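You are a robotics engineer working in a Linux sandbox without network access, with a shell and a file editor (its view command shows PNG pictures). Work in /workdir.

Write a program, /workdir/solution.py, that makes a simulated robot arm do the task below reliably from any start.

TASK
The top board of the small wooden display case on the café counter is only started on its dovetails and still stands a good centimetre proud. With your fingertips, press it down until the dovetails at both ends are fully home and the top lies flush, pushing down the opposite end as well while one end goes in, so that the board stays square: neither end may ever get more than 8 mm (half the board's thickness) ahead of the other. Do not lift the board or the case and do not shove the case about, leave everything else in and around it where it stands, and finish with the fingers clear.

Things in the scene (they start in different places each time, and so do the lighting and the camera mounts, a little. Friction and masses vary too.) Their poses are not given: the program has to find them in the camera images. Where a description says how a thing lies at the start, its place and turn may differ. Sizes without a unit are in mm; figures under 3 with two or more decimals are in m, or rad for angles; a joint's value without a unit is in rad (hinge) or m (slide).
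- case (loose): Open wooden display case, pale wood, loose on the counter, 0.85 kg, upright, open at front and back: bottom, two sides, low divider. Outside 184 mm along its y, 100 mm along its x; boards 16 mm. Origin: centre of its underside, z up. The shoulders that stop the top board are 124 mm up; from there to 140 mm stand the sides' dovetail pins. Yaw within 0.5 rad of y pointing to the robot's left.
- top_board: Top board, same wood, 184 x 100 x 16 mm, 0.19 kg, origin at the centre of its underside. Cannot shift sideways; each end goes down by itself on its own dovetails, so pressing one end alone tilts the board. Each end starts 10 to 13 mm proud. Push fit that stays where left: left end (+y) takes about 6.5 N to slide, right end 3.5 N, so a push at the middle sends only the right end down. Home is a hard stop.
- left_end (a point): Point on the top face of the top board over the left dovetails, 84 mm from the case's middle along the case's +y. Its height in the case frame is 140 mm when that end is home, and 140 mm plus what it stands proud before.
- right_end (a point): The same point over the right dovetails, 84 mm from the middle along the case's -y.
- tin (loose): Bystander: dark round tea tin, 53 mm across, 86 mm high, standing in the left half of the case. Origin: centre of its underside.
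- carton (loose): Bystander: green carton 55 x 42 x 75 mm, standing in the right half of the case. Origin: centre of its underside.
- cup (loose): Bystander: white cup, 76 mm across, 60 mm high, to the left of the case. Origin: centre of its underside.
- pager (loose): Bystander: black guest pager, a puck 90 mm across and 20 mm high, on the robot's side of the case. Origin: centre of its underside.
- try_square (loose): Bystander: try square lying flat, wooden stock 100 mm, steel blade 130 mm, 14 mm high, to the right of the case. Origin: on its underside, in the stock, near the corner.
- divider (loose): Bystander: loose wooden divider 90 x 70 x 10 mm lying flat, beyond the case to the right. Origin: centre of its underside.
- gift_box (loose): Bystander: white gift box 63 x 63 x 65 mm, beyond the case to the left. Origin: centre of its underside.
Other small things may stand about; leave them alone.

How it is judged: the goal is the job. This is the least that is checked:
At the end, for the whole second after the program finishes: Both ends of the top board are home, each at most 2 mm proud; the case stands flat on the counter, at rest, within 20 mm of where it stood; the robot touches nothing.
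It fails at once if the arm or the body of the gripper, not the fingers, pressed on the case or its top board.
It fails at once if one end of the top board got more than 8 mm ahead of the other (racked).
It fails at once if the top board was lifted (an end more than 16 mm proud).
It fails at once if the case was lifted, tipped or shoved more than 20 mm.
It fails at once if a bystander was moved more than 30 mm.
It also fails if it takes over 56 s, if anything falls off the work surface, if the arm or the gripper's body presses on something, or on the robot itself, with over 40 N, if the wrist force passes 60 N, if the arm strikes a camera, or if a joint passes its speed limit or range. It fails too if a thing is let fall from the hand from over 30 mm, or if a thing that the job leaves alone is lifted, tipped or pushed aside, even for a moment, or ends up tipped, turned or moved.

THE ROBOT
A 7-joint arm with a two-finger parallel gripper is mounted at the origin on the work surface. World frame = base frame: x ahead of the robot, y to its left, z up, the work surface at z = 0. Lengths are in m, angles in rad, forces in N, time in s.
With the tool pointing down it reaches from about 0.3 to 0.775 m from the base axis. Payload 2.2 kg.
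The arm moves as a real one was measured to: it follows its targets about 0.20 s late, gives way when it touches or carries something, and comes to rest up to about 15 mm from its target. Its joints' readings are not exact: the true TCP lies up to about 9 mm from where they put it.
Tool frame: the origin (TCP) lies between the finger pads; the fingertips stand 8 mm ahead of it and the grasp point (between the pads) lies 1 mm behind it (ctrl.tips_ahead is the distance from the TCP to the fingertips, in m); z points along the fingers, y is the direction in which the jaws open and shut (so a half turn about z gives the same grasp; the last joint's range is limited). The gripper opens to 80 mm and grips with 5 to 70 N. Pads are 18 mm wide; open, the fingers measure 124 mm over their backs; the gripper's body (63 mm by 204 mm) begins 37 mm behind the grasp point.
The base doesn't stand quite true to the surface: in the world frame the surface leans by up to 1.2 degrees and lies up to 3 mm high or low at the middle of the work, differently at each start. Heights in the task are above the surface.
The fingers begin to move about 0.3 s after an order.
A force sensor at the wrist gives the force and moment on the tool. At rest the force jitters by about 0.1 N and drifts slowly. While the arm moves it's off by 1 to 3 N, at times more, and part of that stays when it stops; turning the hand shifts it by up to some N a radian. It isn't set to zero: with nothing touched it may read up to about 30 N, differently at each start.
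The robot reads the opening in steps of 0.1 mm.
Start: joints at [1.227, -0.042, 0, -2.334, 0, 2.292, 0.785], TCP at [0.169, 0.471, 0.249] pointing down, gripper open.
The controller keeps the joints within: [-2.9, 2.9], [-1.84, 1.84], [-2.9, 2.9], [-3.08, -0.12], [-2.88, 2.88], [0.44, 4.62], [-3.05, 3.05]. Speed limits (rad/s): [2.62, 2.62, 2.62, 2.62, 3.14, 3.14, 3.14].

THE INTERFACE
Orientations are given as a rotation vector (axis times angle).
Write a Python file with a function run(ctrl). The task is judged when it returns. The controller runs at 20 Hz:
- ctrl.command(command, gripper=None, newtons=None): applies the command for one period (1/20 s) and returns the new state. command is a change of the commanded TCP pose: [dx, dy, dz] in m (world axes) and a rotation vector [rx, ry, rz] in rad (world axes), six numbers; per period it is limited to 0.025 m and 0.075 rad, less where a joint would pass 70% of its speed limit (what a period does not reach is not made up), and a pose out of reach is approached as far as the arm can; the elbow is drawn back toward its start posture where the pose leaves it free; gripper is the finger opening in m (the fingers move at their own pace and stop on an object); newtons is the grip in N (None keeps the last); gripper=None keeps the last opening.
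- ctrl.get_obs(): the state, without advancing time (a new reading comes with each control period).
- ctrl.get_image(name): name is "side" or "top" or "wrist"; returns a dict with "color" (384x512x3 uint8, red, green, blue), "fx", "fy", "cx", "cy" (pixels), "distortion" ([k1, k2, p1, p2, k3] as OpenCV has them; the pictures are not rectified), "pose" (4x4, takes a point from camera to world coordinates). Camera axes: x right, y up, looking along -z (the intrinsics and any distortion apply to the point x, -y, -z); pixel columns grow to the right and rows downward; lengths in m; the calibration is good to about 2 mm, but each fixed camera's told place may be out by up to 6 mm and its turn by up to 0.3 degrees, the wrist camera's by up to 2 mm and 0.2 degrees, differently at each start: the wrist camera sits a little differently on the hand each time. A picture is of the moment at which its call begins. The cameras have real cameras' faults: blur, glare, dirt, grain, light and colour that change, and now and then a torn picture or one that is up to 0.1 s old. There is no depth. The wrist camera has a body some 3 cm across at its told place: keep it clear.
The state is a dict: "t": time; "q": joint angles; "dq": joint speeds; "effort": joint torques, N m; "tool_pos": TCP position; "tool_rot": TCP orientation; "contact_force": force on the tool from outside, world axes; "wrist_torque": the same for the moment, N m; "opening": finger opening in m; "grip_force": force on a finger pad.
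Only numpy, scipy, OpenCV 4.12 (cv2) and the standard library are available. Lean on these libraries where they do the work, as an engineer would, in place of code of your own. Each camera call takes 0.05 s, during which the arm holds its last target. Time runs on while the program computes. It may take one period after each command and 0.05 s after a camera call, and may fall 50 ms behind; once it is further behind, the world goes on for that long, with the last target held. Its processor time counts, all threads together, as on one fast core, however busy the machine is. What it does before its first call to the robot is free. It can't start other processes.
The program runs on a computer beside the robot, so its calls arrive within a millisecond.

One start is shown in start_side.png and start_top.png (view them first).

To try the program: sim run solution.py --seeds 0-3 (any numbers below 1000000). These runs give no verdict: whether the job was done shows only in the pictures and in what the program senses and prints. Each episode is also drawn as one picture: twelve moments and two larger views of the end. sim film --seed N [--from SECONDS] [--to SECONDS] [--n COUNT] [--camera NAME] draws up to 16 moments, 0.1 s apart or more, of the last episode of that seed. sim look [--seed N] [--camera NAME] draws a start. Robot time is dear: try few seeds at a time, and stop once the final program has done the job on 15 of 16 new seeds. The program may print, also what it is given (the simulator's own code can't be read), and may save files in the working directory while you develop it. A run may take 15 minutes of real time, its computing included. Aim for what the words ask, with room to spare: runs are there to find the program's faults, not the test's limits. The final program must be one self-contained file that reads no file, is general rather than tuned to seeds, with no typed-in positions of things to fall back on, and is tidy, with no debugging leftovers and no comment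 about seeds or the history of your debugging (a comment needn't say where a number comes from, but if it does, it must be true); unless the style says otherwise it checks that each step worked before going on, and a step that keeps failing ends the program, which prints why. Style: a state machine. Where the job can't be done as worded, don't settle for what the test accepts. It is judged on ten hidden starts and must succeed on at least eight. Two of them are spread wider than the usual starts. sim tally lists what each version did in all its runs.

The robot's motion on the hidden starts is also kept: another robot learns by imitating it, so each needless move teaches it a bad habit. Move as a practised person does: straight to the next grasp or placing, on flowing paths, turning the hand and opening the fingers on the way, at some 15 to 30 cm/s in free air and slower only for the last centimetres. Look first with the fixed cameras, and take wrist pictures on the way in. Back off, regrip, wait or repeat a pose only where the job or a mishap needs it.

View /workdir/start_side.png

View /workdir/start_top.png

```bash
cd /workdir; ls -la; sim --help; nproc; python3 -c "import cv2,scipy,numpy;print(cv2.__version__,scipy.__version__,numpy.__version__)"
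```

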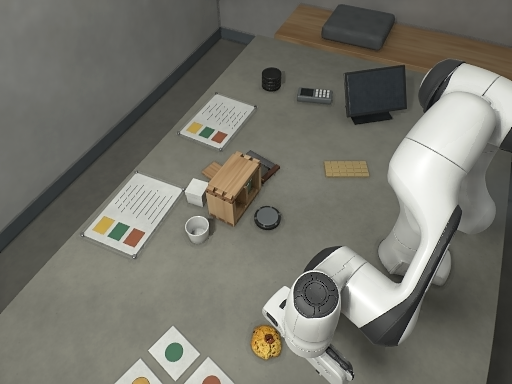

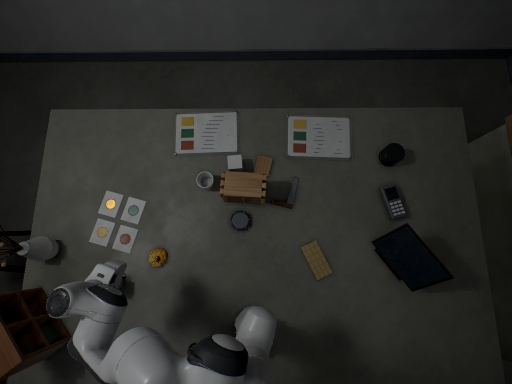

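```text
total 412
drwxr-xr-x  3 agent agent   4096 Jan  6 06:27 .
drwxr-xr-x 23 root  root    4096 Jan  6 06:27 ..
drwxr-xr-x  2 agent agent   4096 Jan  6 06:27 pics
-rw-r--r--  1 agent agent 218249 Jan  1  1970 start_side.png
-rw-r--r--  1 agent agent 186335 Jan  1  1970 start_top.png
usage: sim [-h] {run,look,film,tally} ...

positional arguments:
  {run,look,film,tally}

options:
  -h, --help            show this help message and exit
4
4.12.0 1.16.1 2.3.5
```

```bash
cd /workdir; for c in run look film tally; do sim $c --help; done; ls pics; sim look --seed 1 --camera wrist; python3 -c "import matplotlib; print(matplotlib.__version__)"
```

```text
usage: sim run [-h] [--seeds SEEDS] [--film] program

positional arguments:
  program

options:
  -h, --help     show this help message and exit
  --seeds SEEDS
  --film
usage: sim look [-h] [--seed SEED] [--camera CAMERA]

options:
  -h, --help       show this help message and exit
  --seed SEED
  --camera CAMERA
usage: sim film [-h] [--seed SEED] [--from START] [--to STOP] [--n N]
                [--camera CAMERA]

options:
  -h, --help       show this help message and exit
  --seed SEED
  --from START
  --to STOP
  --n N
  --camera CAMERA
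usage: sim tally [-h] [program]

positional arguments:
  program

options:
  -h, --help  show this help message and exit
picture: /workdir/pics/look_1.png
Traceback (most recent call last):
  File "<string>", line 1, in <module>
    import matplotlib; print(matplotlib.__version__)
    ^^^^^^^^^^^^^^^^^
ModuleNotFoundError: No module named 'matplotlib'
```

View /workdir/pics/look_1.png

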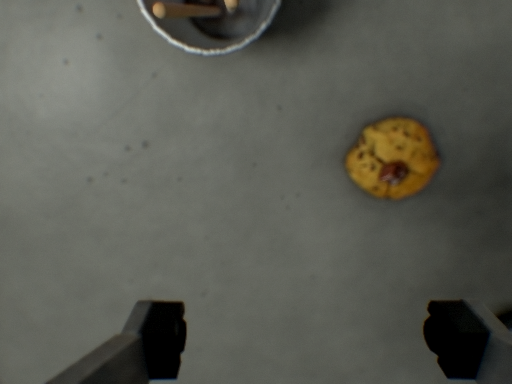

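```bash
cd /workdir; mkdir -p data; cat > grab.py <<'E'
import pickle, numpy as np, time
def run(ctrl):
    o=ctrl.get_obs()
    d={n:ctrl.get_image(n) for n in ("top","side","wrist")}
    d["obs"]=o
    np.set_printoptions(precision=4,suppress=True)
    print(o, ctrl.tips_ahead, [a for a in dir(ctrl) if a[0]!='_'])
    for n in ("top","side","wrist"):
        print(n,{k:v for k,v in d[n].items() if k!="color"})
    pickle.dump(d,open("data/start_%d.pkl"%(time.time()*1000),"wb"))
E
time sim run grab.py --seeds 0-2; ls data pics; for s in 3 4; do sim look --seed $s; done
```

```text
seed 0: ran (1.45 s)
  peaks (forces smoothed over 0.04 s; joint_speed as a share of its limit): {'wrist_N': 0.03, 'joint_speed': 0.0}
  printed:
    {'t': 0.0, 'q': array([ 1.2269, -0.0423,  0.0001, -2.3339, -0.    ,  2.2923,  0.7854]), 'dq': array([-0.003 , -0.0015, -0.0026, -0.0012,  0.0012,  0.0047,  0.0006]), 'effort': array([ -0.1188, -26.8457,  -0.1501,  20.5184,   0.4662,   2.2128,
             0.0077]), 'tool_pos': array([0.1686, 0.4709, 0.2496]), 'tool_rot': array([-2.5684, -1.8085, -0.0009]), 'contact_force': array([  5.133 ,   9.813 , -16.4334]), 'wrist_torque': array([ 0.2494, -0.3169, -0.1129]), 'grip_force': 0.0, 'opening': 0.08046} 0.008 ['MotionError', 'command', 'get_image', 'get_obs', 'tips_ahead']
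    top {'fx': 279.648, 'fy': 279.648, 'cx': 255.64933333333332, 'cy': 197.2493333333333, 'distortion': array([0., 0., 0., 0., 0.]), 'pose': array([[-0.0255,  0.9778, -0.2082,  0.2937],
           [-0.9996, -0.0277, -0.0077, -0.0453],
           [-0.0133,  0.2079,  0.9781,  1.2319],
           [ 0.    ,  0.    ,  0.    ,  1.    ]])}
    side {'fx': 389.84000000000003, 'fy': 389.84000000000003, 'cx': 249.34, 'cy': 167.74, 'distortion': array([ 0.16, -0.22,  0.  ,  0.  ,  0.  ]), 'pose': array([[-0.8798,  0.3642, -0.3055,  0.1338],
           [-0.4753, -0.6627,  0.5788,  0.7186],
           [ 0.0083,  0.6544,  0.7561,  1.0946],
           [ 0.    ,  0.    ,  0.    ,  1.    ]])}
    wrist {'fx': 344.704, 'fy': 344.384, 'cx': 256.3, 'cy': 193.212, 'distortion': array([-0.0533,  0.0614, -0.0001,  0.0003, -0.0201]), 'pose': array([[ 0.941 ,  0.3162,  0.1205,  0.1779],
           [-0.3384,  0.8781,  0.3382,  0.5518],
           [ 0.0011, -0.359 ,  0.9333,  0.3344],
           [ 0.    ,  0.    ,  0.    ,  1.    ]])}
seed 1: ran (1.45 s)
  peaks (forces smoothed over 0.04 s; joint_speed as a share of its limit): {'wrist_N': 0.04, 'joint_speed': 0.0}
  printed:
    {'t': 0.0, 'q': array([ 1.2269, -0.0423,  0.0001, -2.3339,  0.    ,  2.2923,  0.7854]), 'dq': array([-0.0026, -0.    ,  0.0032,  0.0023,  0.0018,  0.002 ,  0.0012]), 'effort': array([ -0.4361, -26.4537,  -0.4694,  20.7114,   0.4862,   2.2477,
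             0.0072]), 'tool_pos': array([0.1686, 0.4709, 0.2496]), 'tool_rot': array([-2.5684, -1.8085, -0.0009]), 'contact_force': array([ 1.4468, -9.3926, -4.2386]), 'wrist_torque': array([-0.106 ,  0.0263, -0.1081]), 'grip_force': 0.0, 'opening': 0.08046} 0.008 ['MotionError', 'command', 'get_image', 'get_obs', 'tips_ahead']
    top {'fx': 279.648, 'fy': 279.648, 'cx': 255.64933333333332, 'cy': 197.2493333333333, 'distortion': array([0., 0., 0., 0., 0.]), 'pose': array([[-0.0401,  0.979 , -0.2001,  0.2966],
           [-0.9992, -0.0409,  0.0004, -0.0197],
           [-0.0078,  0.2   ,  0.9798,  1.2542],
           [ 0.    ,  0.    ,  0.    ,  1.    ]])}
    side {'fx': 389.84000000000003, 'fy': 389.84000000000003, 'cx': 249.34, 'cy': 167.74, 'distortion': array([ 0.16, -0.22,  0.  ,  0.  ,  0.  ]), 'pose': array([[-0.896 ,  0.3372, -0.2889,  0.1512],
           [-0.444 , -0.678 ,  0.5857,  0.7463],
           [ 0.0017,  0.6531,  0.7573,  1.1032],
           [ 0.    ,  0.    ,  0.    ,  1.    ]])}
    wrist {'fx': 344.704, 'fy': 344.384, 'cx': 256.3, 'cy': 193.212, 'distortion': array([-0.0533,  0.0614, -0.0001,  0.0003, -0.0201]), 'pose': array([[ 0.941 ,  0.3162,  0.1205,  0.1779],
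           [-0.3384,  0.8781,  0.3382,  0.5518],
           [ 0.0011, -0.359 ,  0.9333,  0.3344],
           [ 0.    ,  0.    ,  0.    ,  1.    ]])}
seed 2: ran (1.45 s)
  peaks (forces smoothed over 0.04 s; joint_speed as a share of its limit): {'wrist_N': 0.03, 'joint_speed': 0.0}
  printed:
    {'t': 0.0, 'q': array([ 1.2269, -0.0423,  0.0001, -2.3339, -0.    ,  2.2923,  0.7854]), 'dq': array([ 0.0019,  0.0013,  0.0019, -0.0023,  0.0014,  0.0006,  0.0005]), 'effort': array([ -0.0415, -26.9308,  -0.0819,  20.4758,   0.4666,   2.2063,
            -0.0036]), 'tool_pos': array([0.1686, 0.4709, 0.2496]), 'tool_rot': array([-2.5683, -1.8085, -0.0009]), 'contact_force': array([ -0.3843,  -3.5483, -14.1127]), 'wrist_torque': array([ 0.1178,  0.1992, -0.0544]), 'grip_force': 0.0, 'opening': 0.08046} 0.008 ['MotionError', 'command', 'get_image', 'get_obs', 'tips_ahead']
    top {'fx': 279.648, 'fy': 279.648, 'cx': 255.64933333333332, 'cy': 197.2493333333333, 'distortion': array([0., 0., 0., 0., 0.]), 'pose': array([[-0.1043,  0.971 , -0.2153,  0.2828],
           [-0.9945, -0.1044,  0.0111, -0.0215],
           [-0.0117,  0.2152,  0.9765,  1.2544],
           [ 0.    ,  0.    ,  0.    ,  1.    ]])}
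    side {'fx': 389.84000000000003, 'fy': 389.84000000000003, 'cx': 249.34, 'cy': 167.74, 'distortion': array([ 0.16, -0.22,  0.  ,  0.  ,  0.  ]), 'pose': array([[-0.8815,  0.3525, -0.3141,  0.1253],
           [-0.4721, -0.6696,  0.5734,  0.7334],
           [-0.0082,  0.6537,  0.7567,  1.1282],
           [ 0.    ,  0.    ,  0.    ,  1.    ]])}
    wrist {'fx': 344.704, 'fy': 344.384, 'cx': 256.3, 'cy': 193.212, 'distortion': array([-0.0533,  0.0614, -0.0001,  0.0003, -0.0201]), 'pose': array([[ 0.941 ,  0.3162,  0.1205,  0.1779],
           [-0.3384,  0.8781,  0.3382,  0.5518],
           [ 0.0011, -0.359 ,  0.9333,  0.3344],
           [ 0.    ,  0.    ,  0.    ,  1.    ]])}
3 run
data:
start_1799216905715.pkl
start_1799216907444.pkl
start_1799216907684.pkl

pics:
look_1.png
picture: /workdir/pics/look_2.png
picture: /workdir/pics/look_3.png

real	0m7.592s
user	0m0.027s
sys	0m0.012s
```

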